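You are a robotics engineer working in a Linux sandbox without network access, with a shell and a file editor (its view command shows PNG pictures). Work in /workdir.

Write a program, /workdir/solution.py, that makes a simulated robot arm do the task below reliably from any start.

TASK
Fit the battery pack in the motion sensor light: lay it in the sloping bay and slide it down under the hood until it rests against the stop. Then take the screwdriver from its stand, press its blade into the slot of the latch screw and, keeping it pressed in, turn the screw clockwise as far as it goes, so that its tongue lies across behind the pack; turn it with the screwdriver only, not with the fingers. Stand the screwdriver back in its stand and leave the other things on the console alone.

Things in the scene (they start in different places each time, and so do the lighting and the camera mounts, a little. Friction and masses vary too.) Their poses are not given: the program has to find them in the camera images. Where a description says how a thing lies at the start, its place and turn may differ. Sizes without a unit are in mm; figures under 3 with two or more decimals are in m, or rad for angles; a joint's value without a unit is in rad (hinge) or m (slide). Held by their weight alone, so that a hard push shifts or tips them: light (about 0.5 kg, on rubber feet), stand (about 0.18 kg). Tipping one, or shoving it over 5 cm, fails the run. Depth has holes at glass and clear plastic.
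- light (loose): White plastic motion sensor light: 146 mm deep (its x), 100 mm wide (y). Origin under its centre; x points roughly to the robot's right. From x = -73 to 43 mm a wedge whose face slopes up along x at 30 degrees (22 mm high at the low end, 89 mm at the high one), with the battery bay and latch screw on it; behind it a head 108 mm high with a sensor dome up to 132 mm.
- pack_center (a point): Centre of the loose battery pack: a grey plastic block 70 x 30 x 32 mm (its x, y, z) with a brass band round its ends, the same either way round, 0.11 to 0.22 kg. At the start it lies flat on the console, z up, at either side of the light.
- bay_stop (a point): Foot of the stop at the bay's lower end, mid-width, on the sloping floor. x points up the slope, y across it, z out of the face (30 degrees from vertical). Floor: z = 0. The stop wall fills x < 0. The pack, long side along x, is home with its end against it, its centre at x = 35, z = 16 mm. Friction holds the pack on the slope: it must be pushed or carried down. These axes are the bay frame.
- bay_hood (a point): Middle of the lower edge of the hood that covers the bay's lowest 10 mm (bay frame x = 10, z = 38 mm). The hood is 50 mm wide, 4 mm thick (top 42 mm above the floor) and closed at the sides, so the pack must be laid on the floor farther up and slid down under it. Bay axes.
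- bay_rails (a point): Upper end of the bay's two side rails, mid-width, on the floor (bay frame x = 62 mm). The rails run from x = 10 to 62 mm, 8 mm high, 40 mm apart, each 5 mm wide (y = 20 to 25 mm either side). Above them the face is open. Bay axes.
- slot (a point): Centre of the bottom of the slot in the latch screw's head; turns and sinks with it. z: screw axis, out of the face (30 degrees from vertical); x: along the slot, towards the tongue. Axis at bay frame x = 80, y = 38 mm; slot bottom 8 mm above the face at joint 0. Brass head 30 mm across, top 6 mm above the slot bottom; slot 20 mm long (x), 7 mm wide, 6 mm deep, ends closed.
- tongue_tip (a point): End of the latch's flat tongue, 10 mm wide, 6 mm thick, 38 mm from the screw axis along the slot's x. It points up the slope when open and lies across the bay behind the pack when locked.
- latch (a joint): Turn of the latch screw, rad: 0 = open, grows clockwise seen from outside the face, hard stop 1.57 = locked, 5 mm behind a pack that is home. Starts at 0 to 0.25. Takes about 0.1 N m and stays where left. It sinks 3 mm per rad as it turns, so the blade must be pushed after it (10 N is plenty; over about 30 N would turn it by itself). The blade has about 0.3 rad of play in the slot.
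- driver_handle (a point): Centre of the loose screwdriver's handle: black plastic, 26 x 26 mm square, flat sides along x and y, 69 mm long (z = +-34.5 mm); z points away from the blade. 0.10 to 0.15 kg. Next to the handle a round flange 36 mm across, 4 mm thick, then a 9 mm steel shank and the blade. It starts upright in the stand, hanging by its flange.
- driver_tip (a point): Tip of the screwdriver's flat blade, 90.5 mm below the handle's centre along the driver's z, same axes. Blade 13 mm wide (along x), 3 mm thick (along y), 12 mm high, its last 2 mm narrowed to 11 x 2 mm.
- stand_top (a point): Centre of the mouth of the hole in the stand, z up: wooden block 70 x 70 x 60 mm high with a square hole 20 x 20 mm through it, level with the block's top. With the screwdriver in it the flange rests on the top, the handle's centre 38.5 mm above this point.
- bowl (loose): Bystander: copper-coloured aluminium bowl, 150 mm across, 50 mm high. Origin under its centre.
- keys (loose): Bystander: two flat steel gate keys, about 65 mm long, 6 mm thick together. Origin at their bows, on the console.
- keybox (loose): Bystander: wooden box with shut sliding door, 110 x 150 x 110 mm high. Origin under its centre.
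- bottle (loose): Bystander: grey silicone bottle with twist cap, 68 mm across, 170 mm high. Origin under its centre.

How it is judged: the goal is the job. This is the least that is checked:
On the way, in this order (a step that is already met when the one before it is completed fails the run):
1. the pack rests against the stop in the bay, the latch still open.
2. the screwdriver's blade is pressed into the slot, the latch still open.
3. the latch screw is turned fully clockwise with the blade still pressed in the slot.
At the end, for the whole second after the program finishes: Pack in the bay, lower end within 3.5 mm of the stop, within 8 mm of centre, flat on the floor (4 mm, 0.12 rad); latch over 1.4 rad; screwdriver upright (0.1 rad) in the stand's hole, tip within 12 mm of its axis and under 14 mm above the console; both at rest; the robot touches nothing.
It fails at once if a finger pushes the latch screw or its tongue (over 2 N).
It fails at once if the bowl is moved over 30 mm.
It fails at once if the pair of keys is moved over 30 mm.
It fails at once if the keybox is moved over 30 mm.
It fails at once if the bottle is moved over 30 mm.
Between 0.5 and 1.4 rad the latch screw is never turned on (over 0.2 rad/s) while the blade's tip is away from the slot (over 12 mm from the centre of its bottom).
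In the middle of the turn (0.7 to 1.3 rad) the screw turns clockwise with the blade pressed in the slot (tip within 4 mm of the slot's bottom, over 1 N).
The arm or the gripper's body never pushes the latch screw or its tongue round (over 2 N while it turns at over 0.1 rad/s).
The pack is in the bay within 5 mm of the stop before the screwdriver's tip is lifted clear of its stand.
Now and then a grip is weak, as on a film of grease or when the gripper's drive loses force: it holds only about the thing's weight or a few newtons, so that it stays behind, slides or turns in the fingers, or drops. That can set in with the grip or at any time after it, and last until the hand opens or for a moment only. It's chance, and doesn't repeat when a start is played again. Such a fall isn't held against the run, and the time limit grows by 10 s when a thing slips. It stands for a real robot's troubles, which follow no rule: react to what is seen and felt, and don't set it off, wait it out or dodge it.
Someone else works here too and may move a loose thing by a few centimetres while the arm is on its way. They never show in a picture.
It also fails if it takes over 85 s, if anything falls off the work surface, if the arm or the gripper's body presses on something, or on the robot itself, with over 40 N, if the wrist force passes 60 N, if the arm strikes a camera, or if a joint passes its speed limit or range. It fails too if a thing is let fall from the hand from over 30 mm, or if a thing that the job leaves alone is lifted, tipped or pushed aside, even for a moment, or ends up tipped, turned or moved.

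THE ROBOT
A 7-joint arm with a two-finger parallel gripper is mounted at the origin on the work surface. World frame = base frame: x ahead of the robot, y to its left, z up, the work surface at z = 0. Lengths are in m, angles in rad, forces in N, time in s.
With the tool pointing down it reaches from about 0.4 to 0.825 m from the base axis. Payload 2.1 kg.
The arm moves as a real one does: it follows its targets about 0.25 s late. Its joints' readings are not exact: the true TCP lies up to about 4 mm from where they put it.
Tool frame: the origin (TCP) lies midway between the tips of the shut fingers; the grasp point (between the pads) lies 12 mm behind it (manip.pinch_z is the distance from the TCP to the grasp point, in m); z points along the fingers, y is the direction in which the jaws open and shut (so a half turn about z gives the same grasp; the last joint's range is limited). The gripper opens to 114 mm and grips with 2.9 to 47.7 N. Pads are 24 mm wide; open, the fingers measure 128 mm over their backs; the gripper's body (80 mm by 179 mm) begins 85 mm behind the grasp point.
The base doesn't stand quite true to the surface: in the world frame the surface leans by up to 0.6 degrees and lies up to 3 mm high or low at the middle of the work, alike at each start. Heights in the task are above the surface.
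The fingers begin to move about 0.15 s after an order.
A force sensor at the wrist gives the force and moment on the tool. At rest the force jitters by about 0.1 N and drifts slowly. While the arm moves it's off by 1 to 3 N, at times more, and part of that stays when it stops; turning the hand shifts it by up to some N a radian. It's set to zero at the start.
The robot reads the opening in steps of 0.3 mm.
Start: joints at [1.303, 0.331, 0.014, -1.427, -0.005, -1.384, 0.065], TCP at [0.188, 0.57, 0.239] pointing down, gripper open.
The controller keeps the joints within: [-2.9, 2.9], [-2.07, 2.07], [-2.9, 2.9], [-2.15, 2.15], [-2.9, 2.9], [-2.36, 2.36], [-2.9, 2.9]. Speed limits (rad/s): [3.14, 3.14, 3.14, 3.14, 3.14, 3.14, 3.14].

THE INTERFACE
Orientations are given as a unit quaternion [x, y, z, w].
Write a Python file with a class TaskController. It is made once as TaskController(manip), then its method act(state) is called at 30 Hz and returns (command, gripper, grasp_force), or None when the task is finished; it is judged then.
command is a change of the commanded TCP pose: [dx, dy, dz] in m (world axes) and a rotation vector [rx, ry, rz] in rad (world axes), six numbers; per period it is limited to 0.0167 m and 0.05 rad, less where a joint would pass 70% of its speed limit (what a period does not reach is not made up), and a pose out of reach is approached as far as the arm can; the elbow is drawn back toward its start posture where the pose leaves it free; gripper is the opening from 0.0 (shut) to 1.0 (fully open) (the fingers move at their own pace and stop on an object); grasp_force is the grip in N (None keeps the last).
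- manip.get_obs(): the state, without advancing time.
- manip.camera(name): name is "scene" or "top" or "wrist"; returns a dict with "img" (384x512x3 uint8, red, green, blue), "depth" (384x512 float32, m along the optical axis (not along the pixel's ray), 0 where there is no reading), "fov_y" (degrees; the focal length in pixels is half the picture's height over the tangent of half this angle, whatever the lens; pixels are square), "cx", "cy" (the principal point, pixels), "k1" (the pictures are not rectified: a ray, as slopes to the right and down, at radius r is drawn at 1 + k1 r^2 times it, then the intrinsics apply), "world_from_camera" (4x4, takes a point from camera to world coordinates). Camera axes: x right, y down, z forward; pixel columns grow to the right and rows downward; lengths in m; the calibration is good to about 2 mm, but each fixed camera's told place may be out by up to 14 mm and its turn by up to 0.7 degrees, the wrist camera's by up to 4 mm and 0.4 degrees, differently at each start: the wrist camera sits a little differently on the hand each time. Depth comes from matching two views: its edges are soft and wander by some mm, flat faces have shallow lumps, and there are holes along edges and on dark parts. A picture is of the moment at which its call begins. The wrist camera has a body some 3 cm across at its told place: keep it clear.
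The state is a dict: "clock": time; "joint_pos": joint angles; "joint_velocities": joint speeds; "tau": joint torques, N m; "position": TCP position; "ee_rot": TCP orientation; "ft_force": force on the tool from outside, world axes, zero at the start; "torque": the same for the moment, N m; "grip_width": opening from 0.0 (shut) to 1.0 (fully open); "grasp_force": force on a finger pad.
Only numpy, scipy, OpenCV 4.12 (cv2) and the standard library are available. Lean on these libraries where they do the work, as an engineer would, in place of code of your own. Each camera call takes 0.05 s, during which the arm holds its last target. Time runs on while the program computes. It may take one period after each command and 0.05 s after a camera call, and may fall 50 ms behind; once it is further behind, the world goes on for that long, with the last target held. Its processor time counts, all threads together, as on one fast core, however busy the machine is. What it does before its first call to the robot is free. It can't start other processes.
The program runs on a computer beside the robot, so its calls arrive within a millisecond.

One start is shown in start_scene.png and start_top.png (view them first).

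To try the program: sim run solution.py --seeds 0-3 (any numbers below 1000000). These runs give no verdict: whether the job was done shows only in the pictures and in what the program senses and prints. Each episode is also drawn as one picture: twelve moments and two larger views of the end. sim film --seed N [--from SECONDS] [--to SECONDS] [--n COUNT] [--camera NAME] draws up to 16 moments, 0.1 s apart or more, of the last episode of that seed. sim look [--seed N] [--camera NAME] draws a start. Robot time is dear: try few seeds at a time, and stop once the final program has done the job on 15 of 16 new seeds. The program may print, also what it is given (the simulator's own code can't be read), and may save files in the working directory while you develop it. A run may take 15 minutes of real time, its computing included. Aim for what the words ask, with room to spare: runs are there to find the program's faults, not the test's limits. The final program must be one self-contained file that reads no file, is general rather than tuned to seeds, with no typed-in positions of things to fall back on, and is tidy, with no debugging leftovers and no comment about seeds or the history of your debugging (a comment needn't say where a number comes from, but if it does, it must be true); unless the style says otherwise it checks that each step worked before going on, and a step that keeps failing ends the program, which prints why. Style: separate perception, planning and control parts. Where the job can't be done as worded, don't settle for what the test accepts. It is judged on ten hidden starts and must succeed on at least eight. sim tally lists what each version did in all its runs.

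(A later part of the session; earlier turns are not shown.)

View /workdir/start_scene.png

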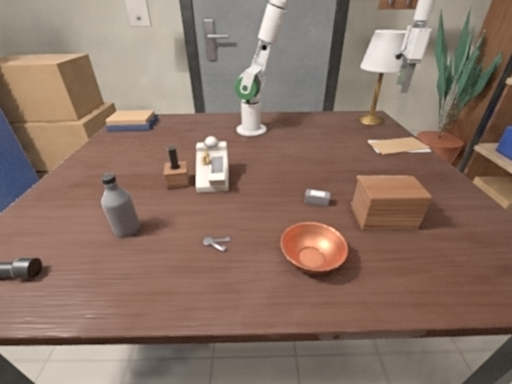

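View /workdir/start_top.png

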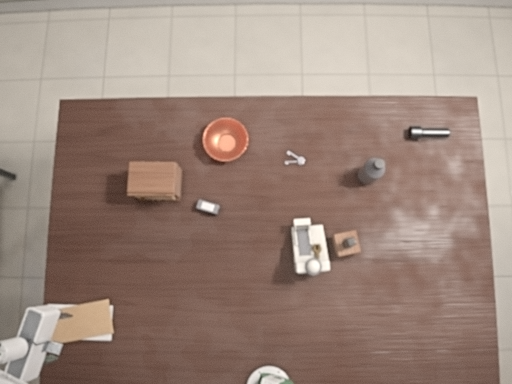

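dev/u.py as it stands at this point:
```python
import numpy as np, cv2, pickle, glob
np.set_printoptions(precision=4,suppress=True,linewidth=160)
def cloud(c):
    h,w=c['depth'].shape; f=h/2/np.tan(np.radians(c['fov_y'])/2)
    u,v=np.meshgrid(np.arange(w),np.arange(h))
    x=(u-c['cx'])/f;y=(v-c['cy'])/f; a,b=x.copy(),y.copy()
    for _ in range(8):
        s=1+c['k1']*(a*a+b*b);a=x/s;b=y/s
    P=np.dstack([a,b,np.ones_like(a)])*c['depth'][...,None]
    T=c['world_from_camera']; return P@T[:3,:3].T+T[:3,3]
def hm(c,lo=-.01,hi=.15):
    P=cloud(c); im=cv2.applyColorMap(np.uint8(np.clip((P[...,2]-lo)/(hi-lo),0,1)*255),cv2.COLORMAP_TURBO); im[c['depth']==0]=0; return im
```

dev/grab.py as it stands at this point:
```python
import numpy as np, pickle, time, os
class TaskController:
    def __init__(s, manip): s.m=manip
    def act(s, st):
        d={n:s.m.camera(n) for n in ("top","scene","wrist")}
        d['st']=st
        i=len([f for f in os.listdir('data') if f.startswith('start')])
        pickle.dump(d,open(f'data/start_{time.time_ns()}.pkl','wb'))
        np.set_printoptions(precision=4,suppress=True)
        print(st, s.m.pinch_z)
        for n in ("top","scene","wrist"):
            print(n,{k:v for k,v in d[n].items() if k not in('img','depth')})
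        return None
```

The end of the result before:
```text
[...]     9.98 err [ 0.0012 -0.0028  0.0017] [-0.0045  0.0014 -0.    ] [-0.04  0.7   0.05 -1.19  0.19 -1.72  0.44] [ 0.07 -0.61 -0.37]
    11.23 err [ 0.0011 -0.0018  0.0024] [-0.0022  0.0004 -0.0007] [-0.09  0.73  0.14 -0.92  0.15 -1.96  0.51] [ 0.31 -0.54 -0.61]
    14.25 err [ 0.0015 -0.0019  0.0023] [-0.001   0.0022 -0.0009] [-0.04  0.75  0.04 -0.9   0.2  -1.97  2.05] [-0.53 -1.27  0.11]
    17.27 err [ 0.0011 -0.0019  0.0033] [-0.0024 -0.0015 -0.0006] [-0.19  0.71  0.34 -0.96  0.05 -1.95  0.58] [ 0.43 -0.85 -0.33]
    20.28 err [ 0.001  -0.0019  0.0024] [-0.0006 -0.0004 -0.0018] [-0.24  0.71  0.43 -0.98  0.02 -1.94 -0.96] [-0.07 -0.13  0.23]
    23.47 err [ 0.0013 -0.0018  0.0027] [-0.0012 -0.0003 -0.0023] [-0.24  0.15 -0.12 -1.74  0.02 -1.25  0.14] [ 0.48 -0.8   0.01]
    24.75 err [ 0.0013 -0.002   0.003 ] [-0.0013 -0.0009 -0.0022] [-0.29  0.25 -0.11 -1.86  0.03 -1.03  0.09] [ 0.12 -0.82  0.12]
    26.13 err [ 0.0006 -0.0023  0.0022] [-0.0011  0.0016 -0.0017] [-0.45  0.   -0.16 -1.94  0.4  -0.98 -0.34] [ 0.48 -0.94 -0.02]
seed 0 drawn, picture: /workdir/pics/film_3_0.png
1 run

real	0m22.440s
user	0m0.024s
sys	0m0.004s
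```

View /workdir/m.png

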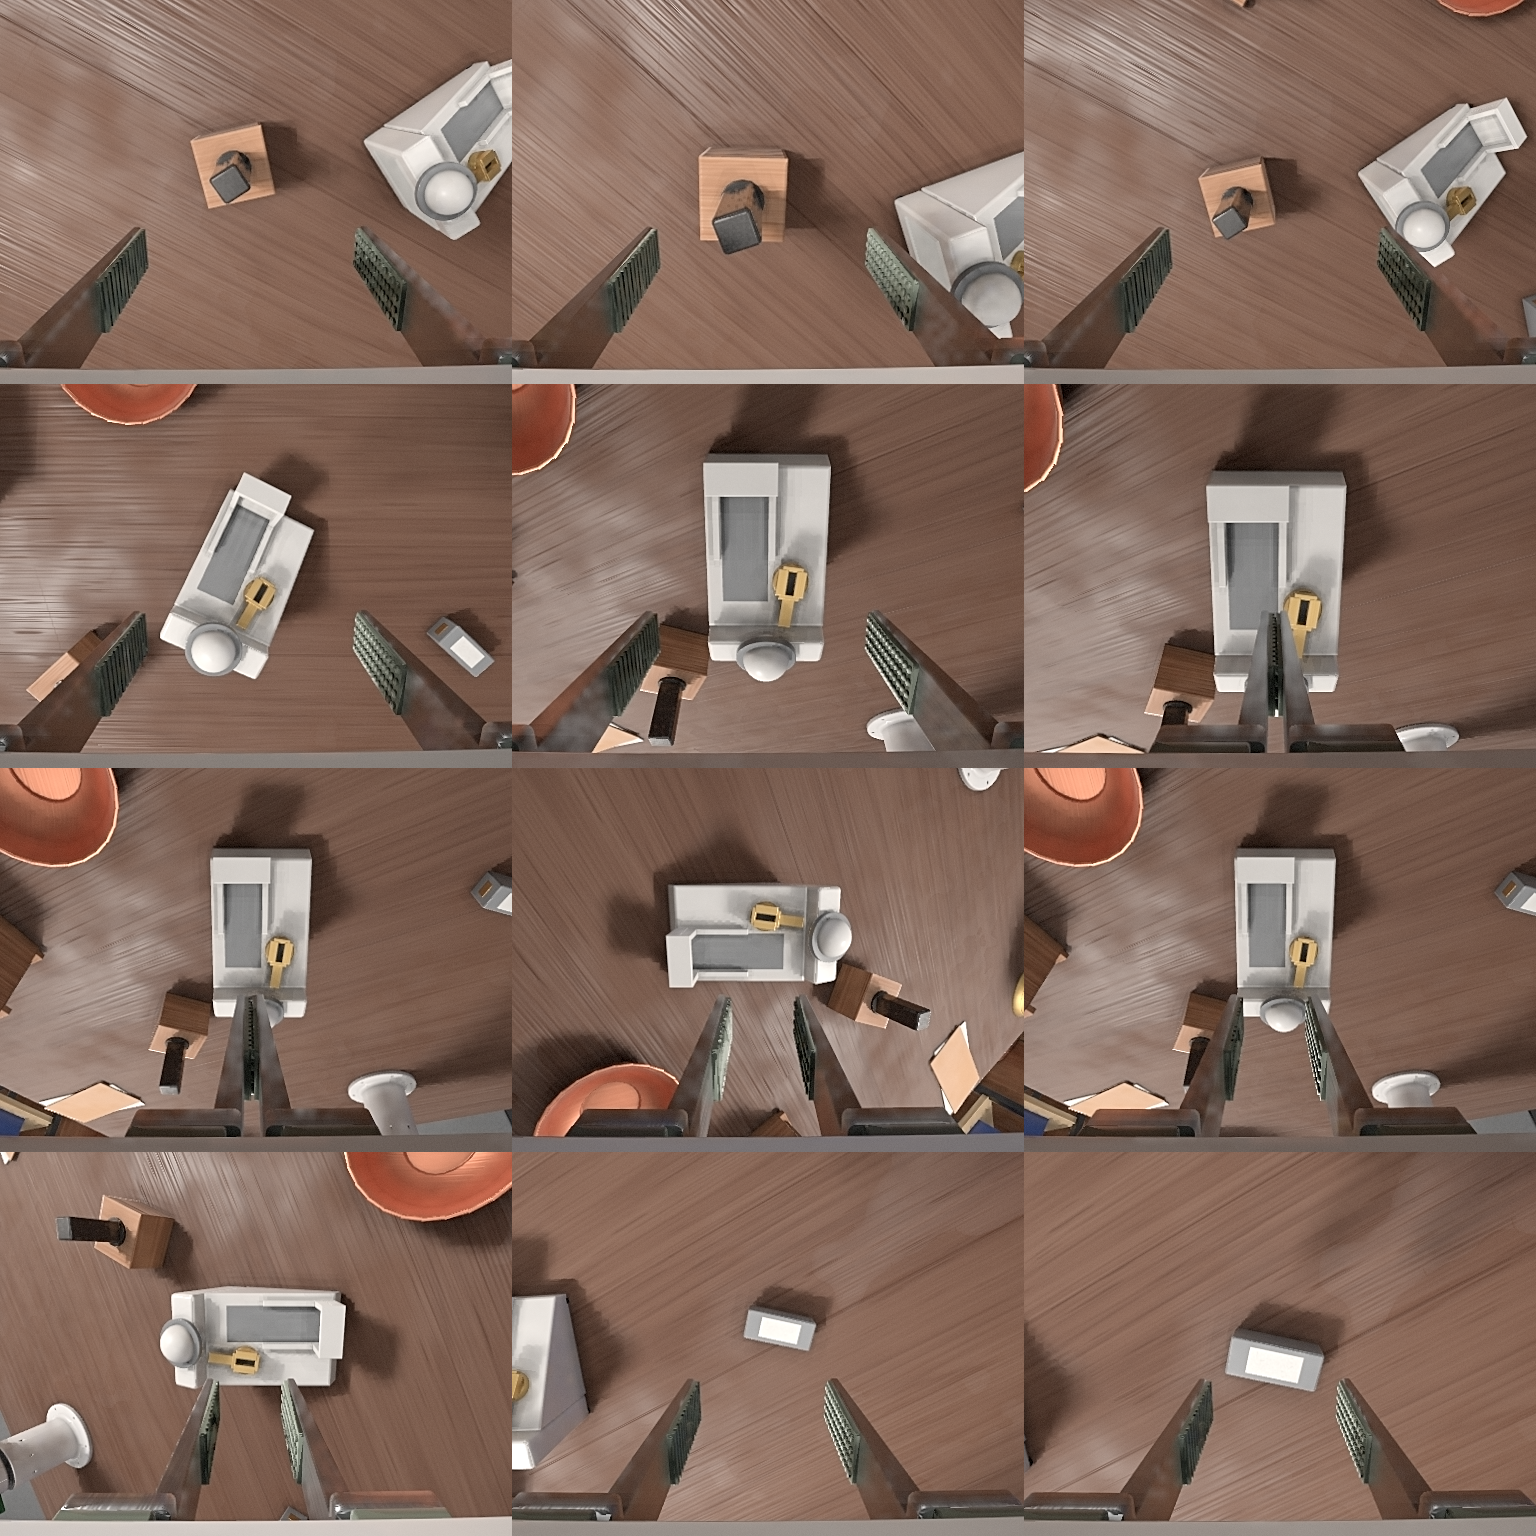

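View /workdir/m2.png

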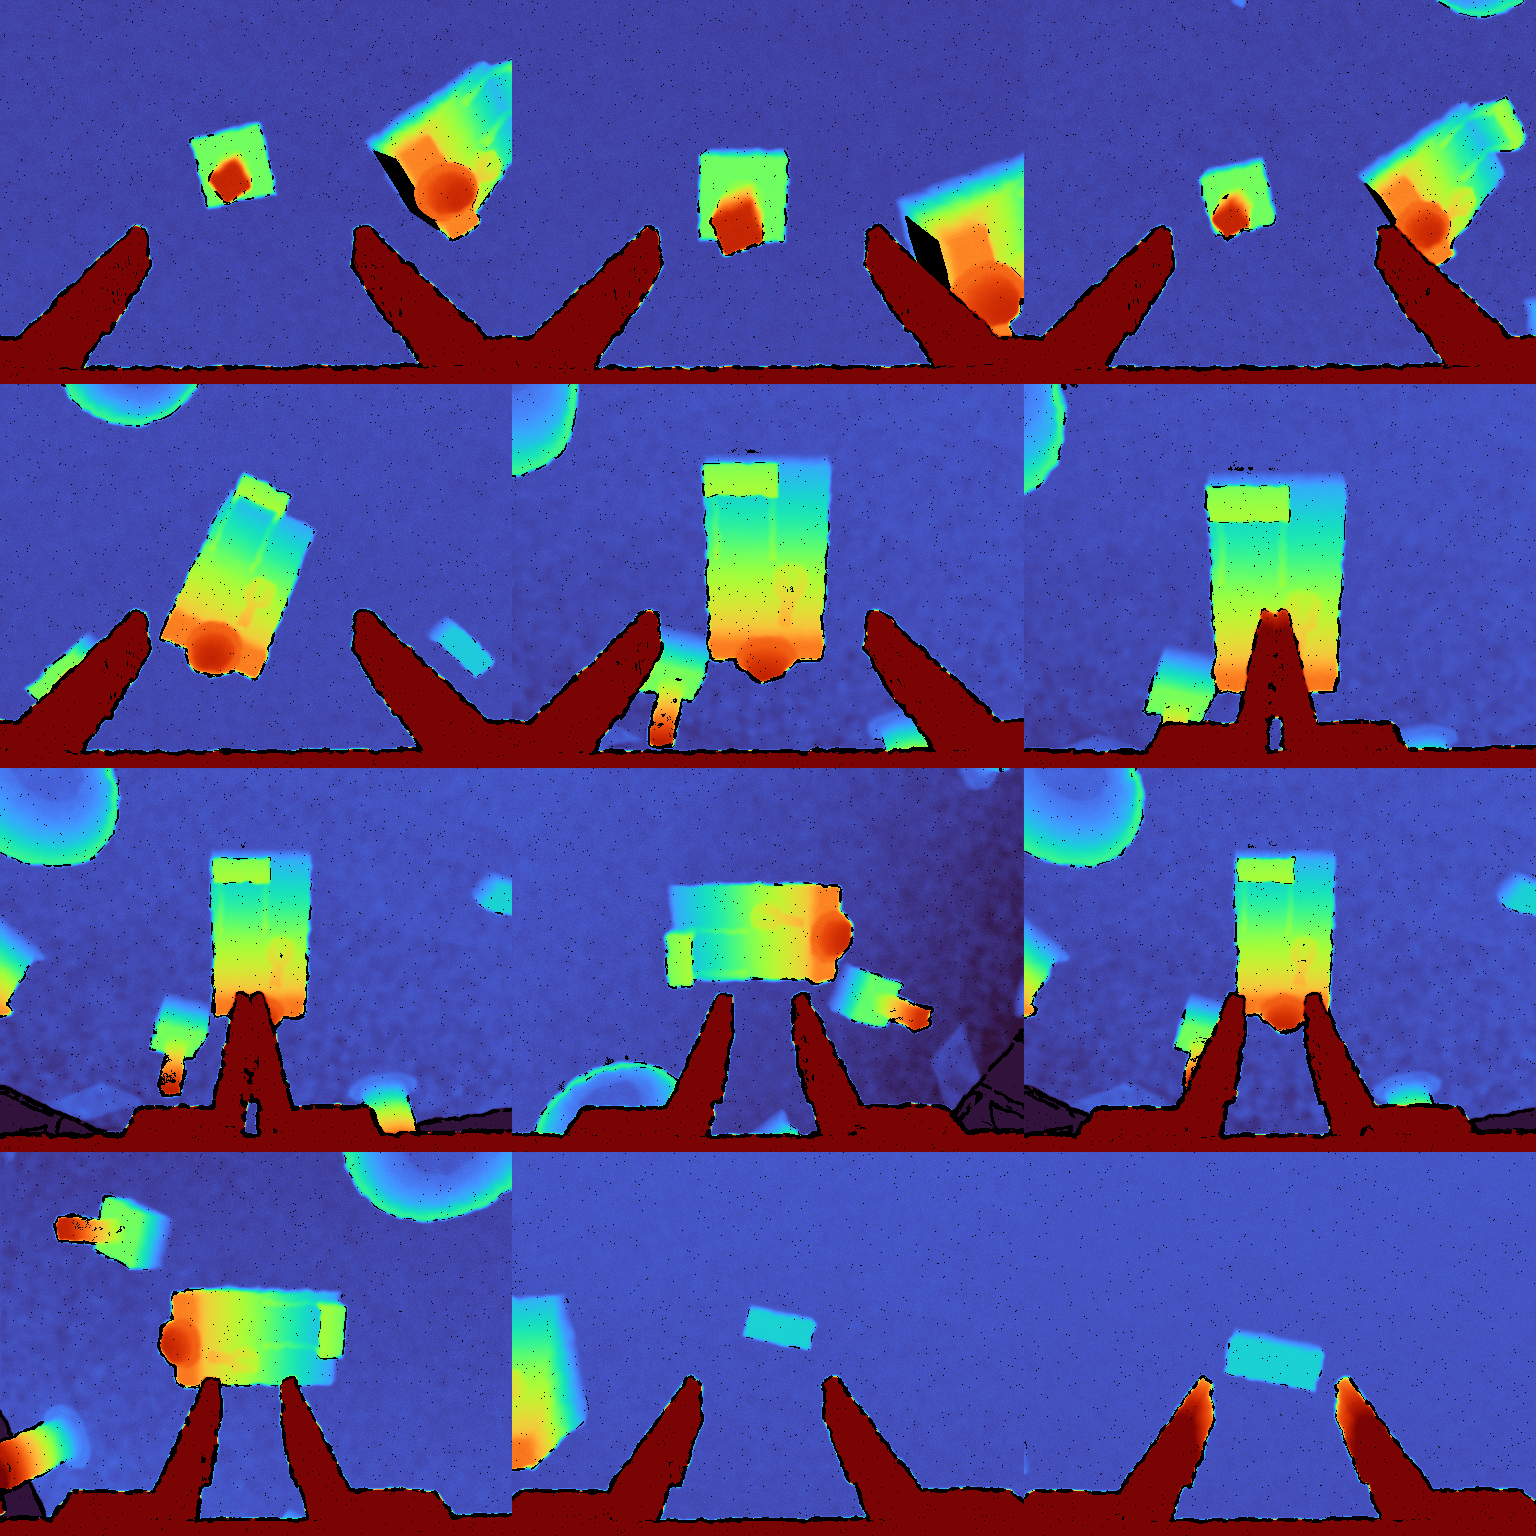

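```bash
cd /workdir; cat > dev/kin.py <<'E'
from u import *
from scipy.spatial.transform import Rotation as Ro
from scipy.optimize import least_squares
import itertools
log,pics=pickle.load(open('data/explore.pkl','rb'))
S=[l[0] for l in log[::8]]
Q=np.array([s['joint_pos'] for s in S]);P=np.array([s['position'] for s in S]);R=Ro.from_quat([s['ee_rot'] for s in S])
best=[]
for sg in itertools.product([1,-1],repeat=7):
    r=Ro.identity(len(Q))
    for i in range(7): r=r*Ro.from_euler('zy'[i%2],sg[i]*Q[:,i])
    d=r.inv()*R; best.append(((d*d.mean().inv()).magnitude().max(),sg,d.mean().as_rotvec()))
best.sort(key=lambda b:b[0]);print(best[:2]); sg=best[0][1]
r=Ro.identity(len(Q));A=[np.tile(np.eye(3),(len(Q),1,1))]
for i in range(7):
    r=r*Ro.from_euler('zy'[i%2],sg[i]*Q[:,i]);A.append(r.as_matrix())
cols=[(0,2),(1,0),(2,2),(3,0),(4,0),(4,2),(5,0),(6,0),(6,2),(7,0),(7,1),(1,1),(3,1),(5,1)]
M=np.stack([A[i][:,:,j].ravel() for i,j in cols],1)
x=np.linalg.lstsq(M,P.ravel(),rcond=None)[0];print(dict(zip(cols,x.round(4))),abs(M@x-P.ravel()).max())
for s,c in pics[:4]:
    T=np.eye(4);T[:3,:3]=Ro.from_quat(s['ee_rot']).as_matrix();T[:3,3]=s['position']
    print((np.linalg.inv(T)@c['world_from_camera'])[:3])
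for l in log[:70:3]: print(l[0]['clock'],l[0]['position']-l[1],l[0]['ft_force'])
z=lambda i,x,y,w: cv2.resize(pics[i][1]['img'][y:y+w,x:x+w,::-1],(600,600),interpolation=cv2.INTER_CUBIC)
cv2.imwrite('m.png',np.vstack([np.hstack([z(1,170,140,120),z(4,230,160,100)]),np.hstack([z(11,200,150,130),z(5,180,200,170)])]))
E
PYTHONPATH=dev python3 dev/kin.py
```

View /workdir/m.png

View /workdir/pics/film_3_0.png

```text
Traceback (most recent call last):
  File "/workdir/dev/kin.py", line 1, in <module>
    from u import *
  File "/workdir/dev/u.py", line 1, in <module>
    import numpy as np, cv2, pickle, glob
ModuleNotFoundError: No module named 'cv2'
```

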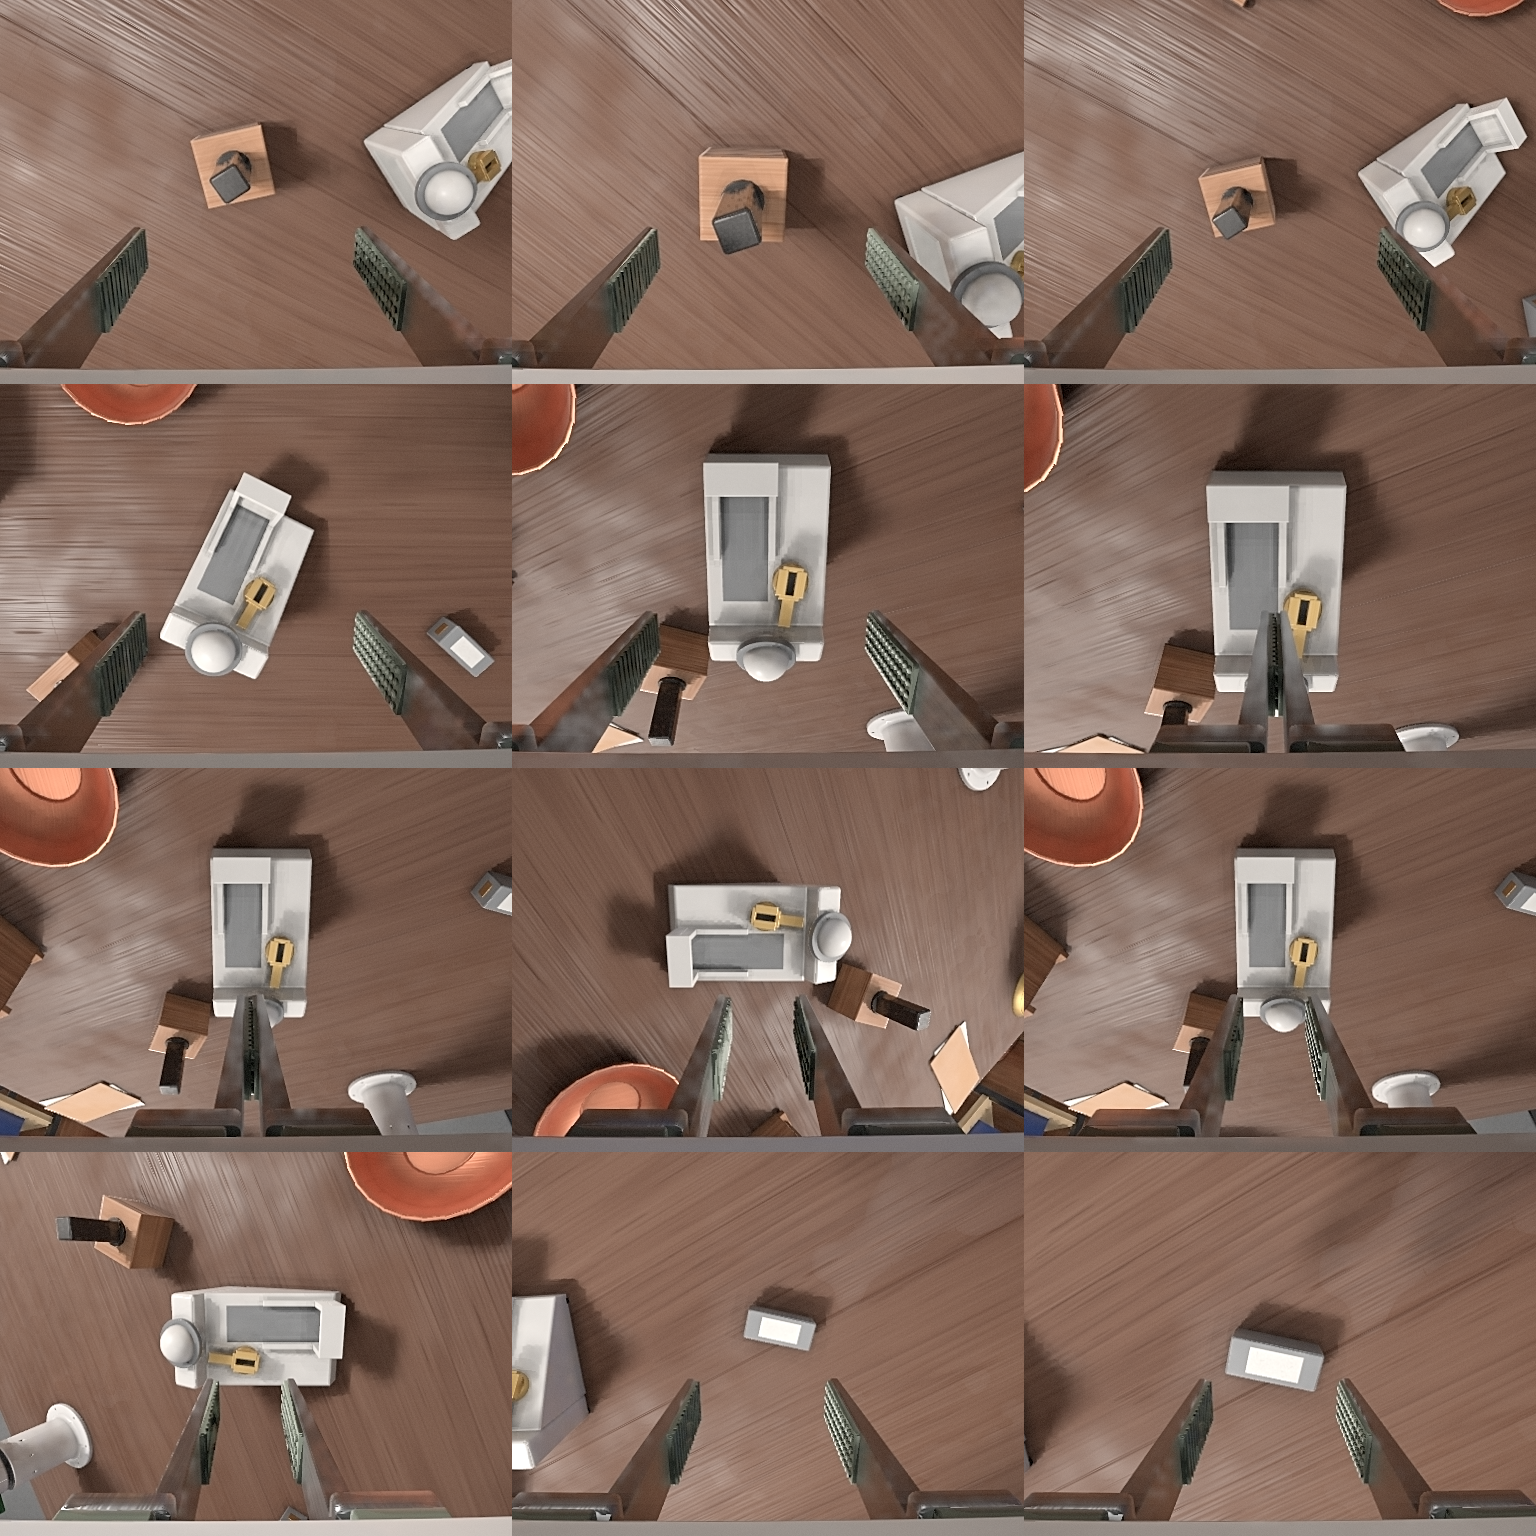

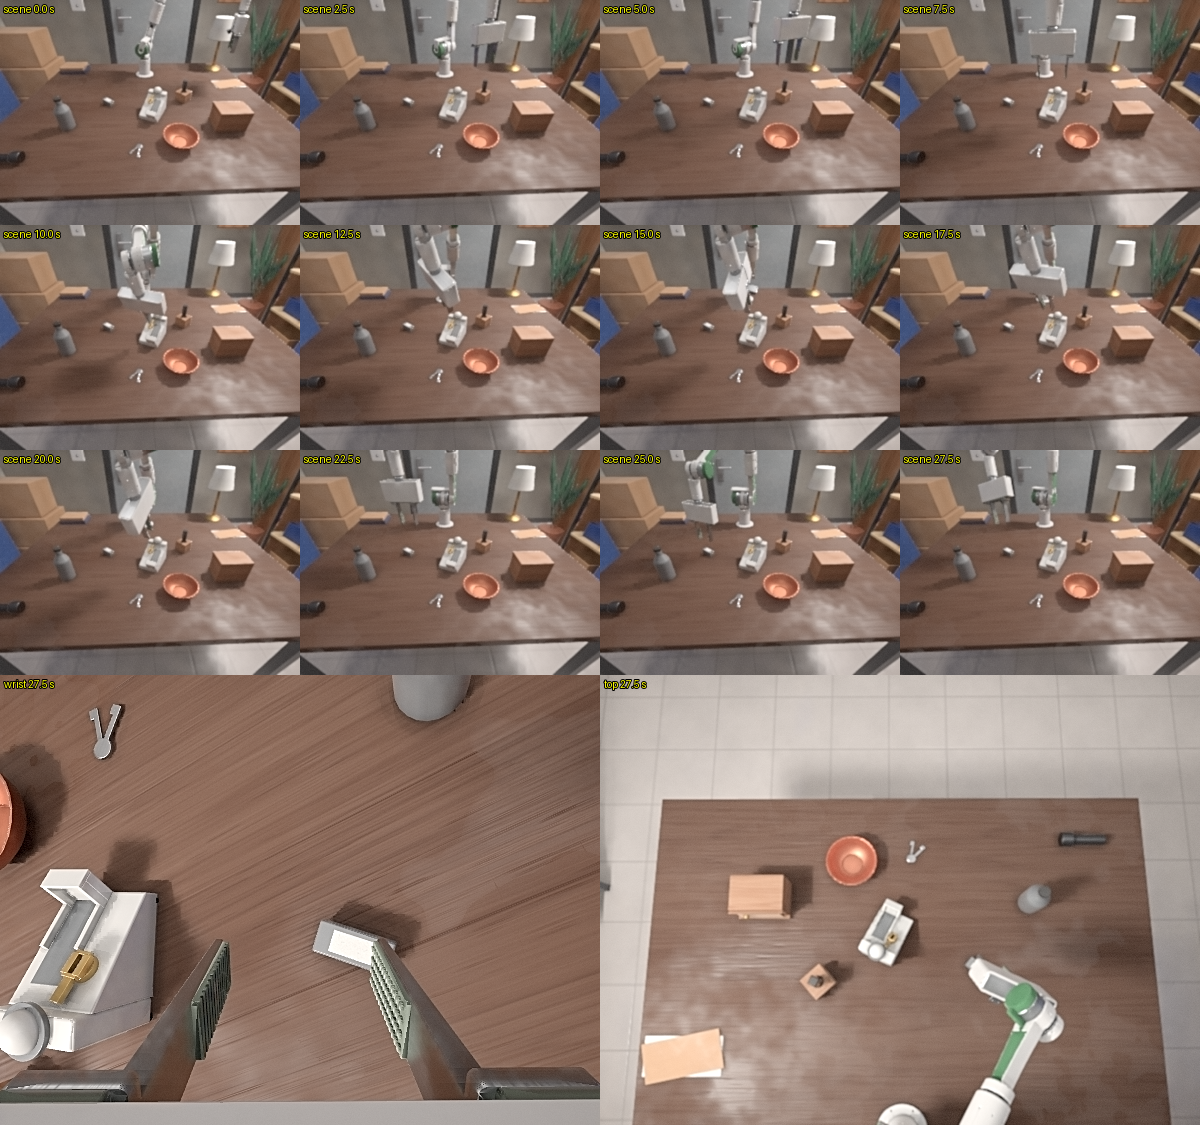

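```bash
cd /workdir; python3 dev/kin.py
```

View /workdir/m.png

```text
[(np.float64(6.231640857462795e-16), (1, 1, 1, -1, 1, -1, 1), array([0.    , 0.    , 3.1416])), (np.float64(0.7084913219885859), (1, 1, 1, 1, -1, 1, 1), array([-0.4828,  0.1452,  3.0415]))]
{(0, 2): np.float64(0.2136), (1, 0): np.float64(-0.0), (2, 2): np.float64(0.475), (3, 0): np.float64(-0.0), (4, 0): np.float64(-0.0), (4, 2): np.float64(0.4515), (5, 0): np.float64(0.0), (6, 0): np.float64(-0.0), (6, 2): np.float64(0.3402), (7, 0): np.float64(0.0), (7, 1): np.float64(0.0), (1, 1): np.float64(0.0664), (3, 1): np.float64(-0.0673), (5, 1): np.float64(-0.0361)} 8.049116928532385e-16
[[ 0.0001 -0.9673 -0.2536  0.0752]
 [ 1.      0.      0.0002  0.0005]
 [-0.0002 -0.2536  0.9673 -0.1792]]
[[ 0.0001 -0.9673 -0.2536  0.0752]
 [ 1.      0.0001  0.0002  0.0005]
 [-0.0002 -0.2536  0.9673 -0.1792]]
[[ 0.0001 -0.9673 -0.2536  0.0752]
 [ 1.      0.0001  0.0003  0.0005]
 [-0.0002 -0.2536  0.9673 -0.1792]]
[[ 0.0001 -0.9673 -0.2536  0.0752]
 [ 1.      0.0001  0.0002  0.0005]
 [-0.0002 -0.2536  0.9673 -0.1792]]
0.0 [-0.0002  0.0003  0.    ] [0. 0. 0.]
0.1 [-0.0026  0.0044  0.0002] [-0.0609 -0.1029  0.0606]
0.2 [-0.0078  0.0128  0.0006] [-0.3854  0.1408 -0.2124]
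0.3 [-0.0148  0.0238  0.0024] [-1.0471  0.4766  0.424 ]
0.4 [-0.02    0.0327  0.0035] [-1.2024  0.4688  0.7303]
0.5 [-0.0244  0.0406  0.0043] [-0.3782  0.5372  0.5775]
0.6 [-0.0284  0.0477  0.005 ] [-1.3339  0.2241 -0.0163]
0.7 [-0.0318  0.0539  0.0055] [-1.4474  0.2055  0.1668]
0.8 [-0.0346  0.0591  0.006 ] [-1.007   0.6414 -0.9024]
0.9 [-0.0367  0.0631  0.0063] [-1.0965 -0.8111 -0.4267]
1.0 [-0.038   0.0658  0.0066] [ 0.3755  0.5233 -1.1116]
1.1 [-0.0386  0.0671  0.0067] [ 0.1814  0.0813 -0.4354]
1.2 [-0.0385  0.067   0.0066] [ 1.436   1.5611 -0.6187]
1.3 [-0.0376  0.0655  0.0064] [-1.7402 -0.2938 -0.4954]
1.4 [-0.0359  0.0627  0.0061] [ 0.2252  2.0482 -0.792 ]
1.5 [-0.0333  0.0583  0.0059] [ 0.822   1.3589 -0.1011]
1.6 [-0.0294  0.0519  0.0056] [0.4854 1.2007 0.6346]
1.7 [-0.0255  0.0448  0.0053] [ 0.479  -0.0808 -0.2216]
1.8 [-0.0209  0.0366  0.0049] [-0.5768  0.5817 -0.4473]
1.9 [-0.0155  0.027   0.0044] [ 1.1288 -0.5379 -0.0626]
2.0 [-0.0094  0.0165  0.0042] [ 0.6139 -0.6119  0.3033]
2.1 [-0.0041  0.0073  0.0041] [ 0.2691 -0.3334  0.6632]
2.2 [-0.0008  0.0016  0.0038] [-0.3493 -0.7113  0.1323]
2.3 [ 0.0005 -0.0009  0.0034] [0.2462 0.0195 0.1563]
```

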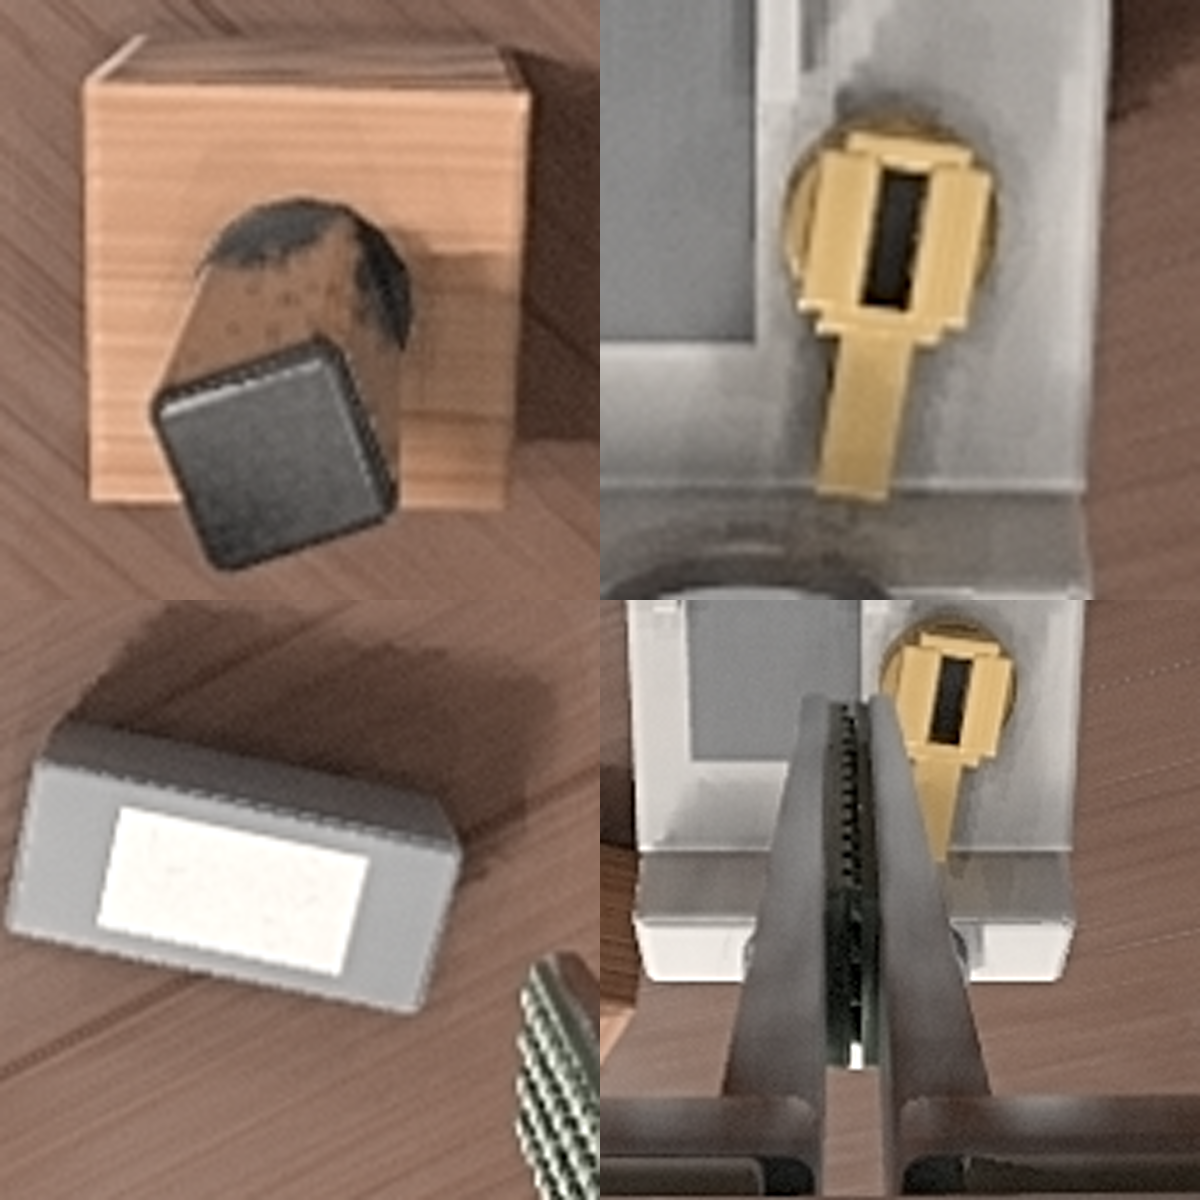

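```bash
cd /workdir; rm data/start*; cat > dev/grab.py <<'E'
import pickle, time
class TaskController:
    def __init__(s, manip): s.m=manip
    def act(s, st):
        d={n:s.m.camera(n) for n in ("top","scene","wrist")}
        d['st']=st
        k='%08x'%(hash(d['top']['world_from_camera'][0,3])&0xffffffff)
        pickle.dump(d,open(f'data/s_{k}.pkl','wb')); print(k)
E
sim run dev/grab.py --seeds 0-23 > o.txt; python3 - <<'E'
import re,os
t=open('o.txt').read()
for s,k in re.findall(r'seed (\d+): ran.*?printed:\s+(\w+)',t,re.S): os.rename(f'data/s_{k}.pkl',f'data/start_{int(s):03d}.pkl')
import sys; sys.path.insert(0,'dev')
from u import *
im=[pickle.load(open(f,'rb'))['top']['img'][90:340,70:454,::-1] for f in sorted(glob.glob('data/start*'))]
cv2.imwrite('m.png',np.vstack([np.hstack(im[i:i+4]) for i in range(0,24,4)]))
E
```

View /workdir/m.png

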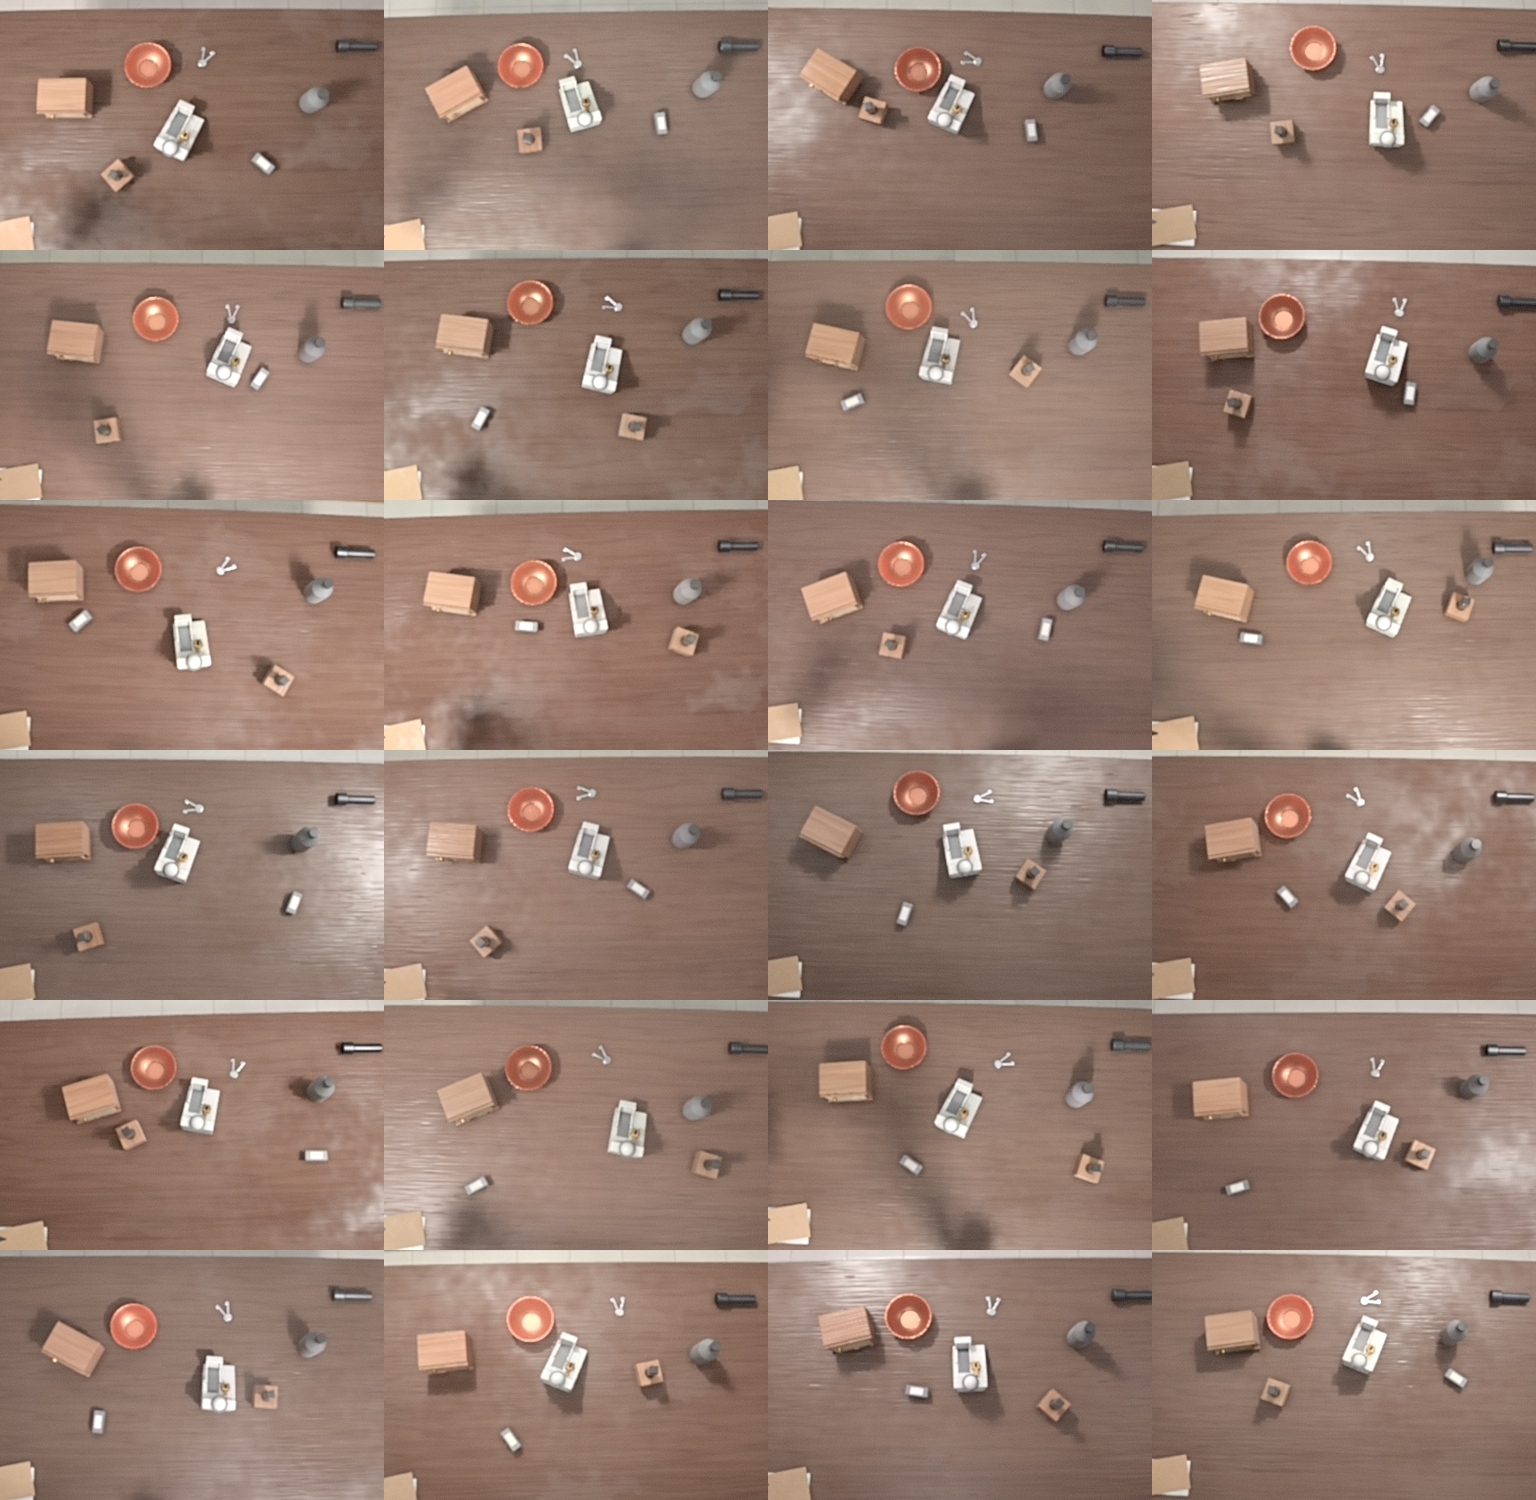

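```bash
cd /workdir; cat >> dev/u.py <<'E'
from scipy.spatial.transform import Rotation as Ro
def toolT(s):
    T=np.eye(4);T[:3,:3]=Ro.from_quat(s['ee_rot']).as_matrix();T[:3,3]=s['position'];return T
def into(T,P): return (P-T[:3,3])@T[:3,:3]
def scat(a,b,col,lim,k=5):
    (a0,a1),(b0,b1)=lim; im=np.full((int((b1-b0)*k),int((a1-a0)*k),3),(60,30,30),np.uint8)
    for g in range(-300,300,10):
        c=(255,255,0) if g==0 else (110,110,110) if g%50==0 else (75,60,60)
        cv2.line(im,(int((g-a0)*k),0),(int((g-a0)*k),5000),c);cv2.line(im,(0,int((g-b0)*k)),(5000,int((g-b0)*k)),c)
    u=((a*1000-a0)*k).astype(int);v=((b*1000-b0)*k).astype(int);ok=(u>=0)&(v>=0)&(u<im.shape[1]-1)&(v<im.shape[0]-1)
    for du in (0,1):
        for dv in (0,1): im[v[ok]+dv,u[ok]+du]=col[ok][:,::-1] if np.ndim(col)>1 else col
    return im
E
cat > dev/f.py <<'E'
from u import *
for i,f in enumerate(sorted(glob.glob('data/start*'))):
    d=pickle.load(open(f,'rb'));c=d['wrist'];P=into(toolT(d['st']),cloud(c));m=(c['depth']>0)&(P[...,2]<.02)
    p=P[m];col=np.clip(c['img'][m].astype(int)*2,0,255)
    o=[]
    for sg in(-1,1):
        q=p[(p[:,1]*sg>0)&(p[:,2]>-.05)&(p[:,2]<-.01)]
        t=p[(p[:,1]*sg>0)&(p[:,2]>-.05)]
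        o+=[np.percentile(q[:,0],85),np.percentile(q[:,1]*sg,15)*sg,np.percentile(t[:,2],97)]
    b=p[(abs(p[:,1])<.03)]
    print(i,np.round(np.array(o)*1000,1),np.median(b,0)*1000, b[:,0].max())
    if i==0: cv2.imwrite('m.png',np.hstack([scat(p[:,1],p[:,2],col,((-100,100),(-130,20))),scat(p[:,0],p[:,2],col,((-40,60),(-130,20)))]))
E
python3 dev/f.py
```

View /workdir/m.png

```text
0 [  8.8 -55.4   1.1   9.3  57.5   0.5] [  20.8883    1.1988 -120.8232] 0.022737867542216683
1 [  9.6 -59.1   1.1  10.1  53.7  -0.1] [  21.6701    0.1691 -121.0547] 0.023662853624557015
2 [  8.4 -56.    1.8   8.1  57.1   1.6] [  19.8804   -0.468  -119.4066] 0.021593312834611817
3 [ 11.6 -56.5   2.5  11.7  56.5  -0.1] [  23.4971    0.5719 -122.633 ] 0.025140158374096513
4 [ 12.2 -56.3   2.   12.5  56.4   5.1] [  24.2458    0.1498 -121.1488] 0.02591068254537501
5 [ 13.8 -56.1   1.9  13.6  57.8   0.2] [  25.5171   -0.1574 -122.3251] 0.02719205455368617
6 [ 11.  -55.6   0.8  11.   57.5   2.4] [  22.8027    0.5614 -122.6096] 0.024905513168678253
7 [ 10.7 -57.8  -0.7  11.3  55.7   1.2] [  23.137     0.1705 -121.9461] 0.024682552885355626
8 [ 10.6 -57.7   2.3  10.5  55.1  -1.5] [  22.1771   -0.2567 -121.462 ] 0.024582005982288487
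9 [ 11.1 -55.    3.   11.2  58.1   1.9] [  22.5276    0.1888 -121.5926] 0.024275669023201947
10 [  8.7 -59.4   0.1   8.9  54.1   1.3] [  20.4996    0.5716 -119.0285] 0.022244437755096807
11 [  7.9 -55.8   3.3   7.7  57.8   0.1] [  19.6496    0.1541 -118.8184] 0.021608398837574323
12 [ 13.1 -56.6   1.4  12.9  55.7  -0.3] [  24.5418   -0.0026 -123.7052] 0.02639000923960759
13 [ 11.1 -54.4  -0.5  11.3  58.5  -1.1] [  22.634    -0.025  -122.0879] 0.024680784382842456
14 [  9.6 -56.    0.5   9.5  57.6   2.5] [  21.0475    0.148  -120.65  ] 0.022869801995917444
15 [ 12.  -60.2   0.   12.   52.8  -2.3] [  24.1197   -0.0301 -123.3466] 0.025904537901384646
16 [  9.2 -57.5  -1.4   9.2  55.9   2.7] [  20.964    -0.2393 -121.3542] 0.022805257943377417
17 [ 14.2 -57.2   0.   13.5  55.8   0.5] [  25.3117   -0.1832 -124.0405] 0.027222853306049025
18 [  9.2 -56.   -3.1   8.6  56.9   0.5] [  20.4887   -0.9511 -121.2852] 0.022491846739734412
19 [ 10.9 -58.7   1.6  10.   54.4   0.3] [  21.7194   -0.0468 -120.8324] 0.023569612554055118
20 [ 11.  -56.6   0.3  11.5  56.9   0.1] [  23.3804   -0.023  -122.3811] 0.02546392460545747
21 [ 12.3 -56.4   2.7  12.7  56.6   0.8] [  24.1939    0.0014 -122.6832] 0.02582275759937893
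22 [  9.8 -56.    3.1  10.2  56.9   1.5] [  21.4982    0.7685 -120.1399] 0.02339422365348377
23 [ 10.1 -56.5  -2.6   9.9  57.    0.7] [  22.013    -0.9134 -122.2867] 0.023779559150752895
```

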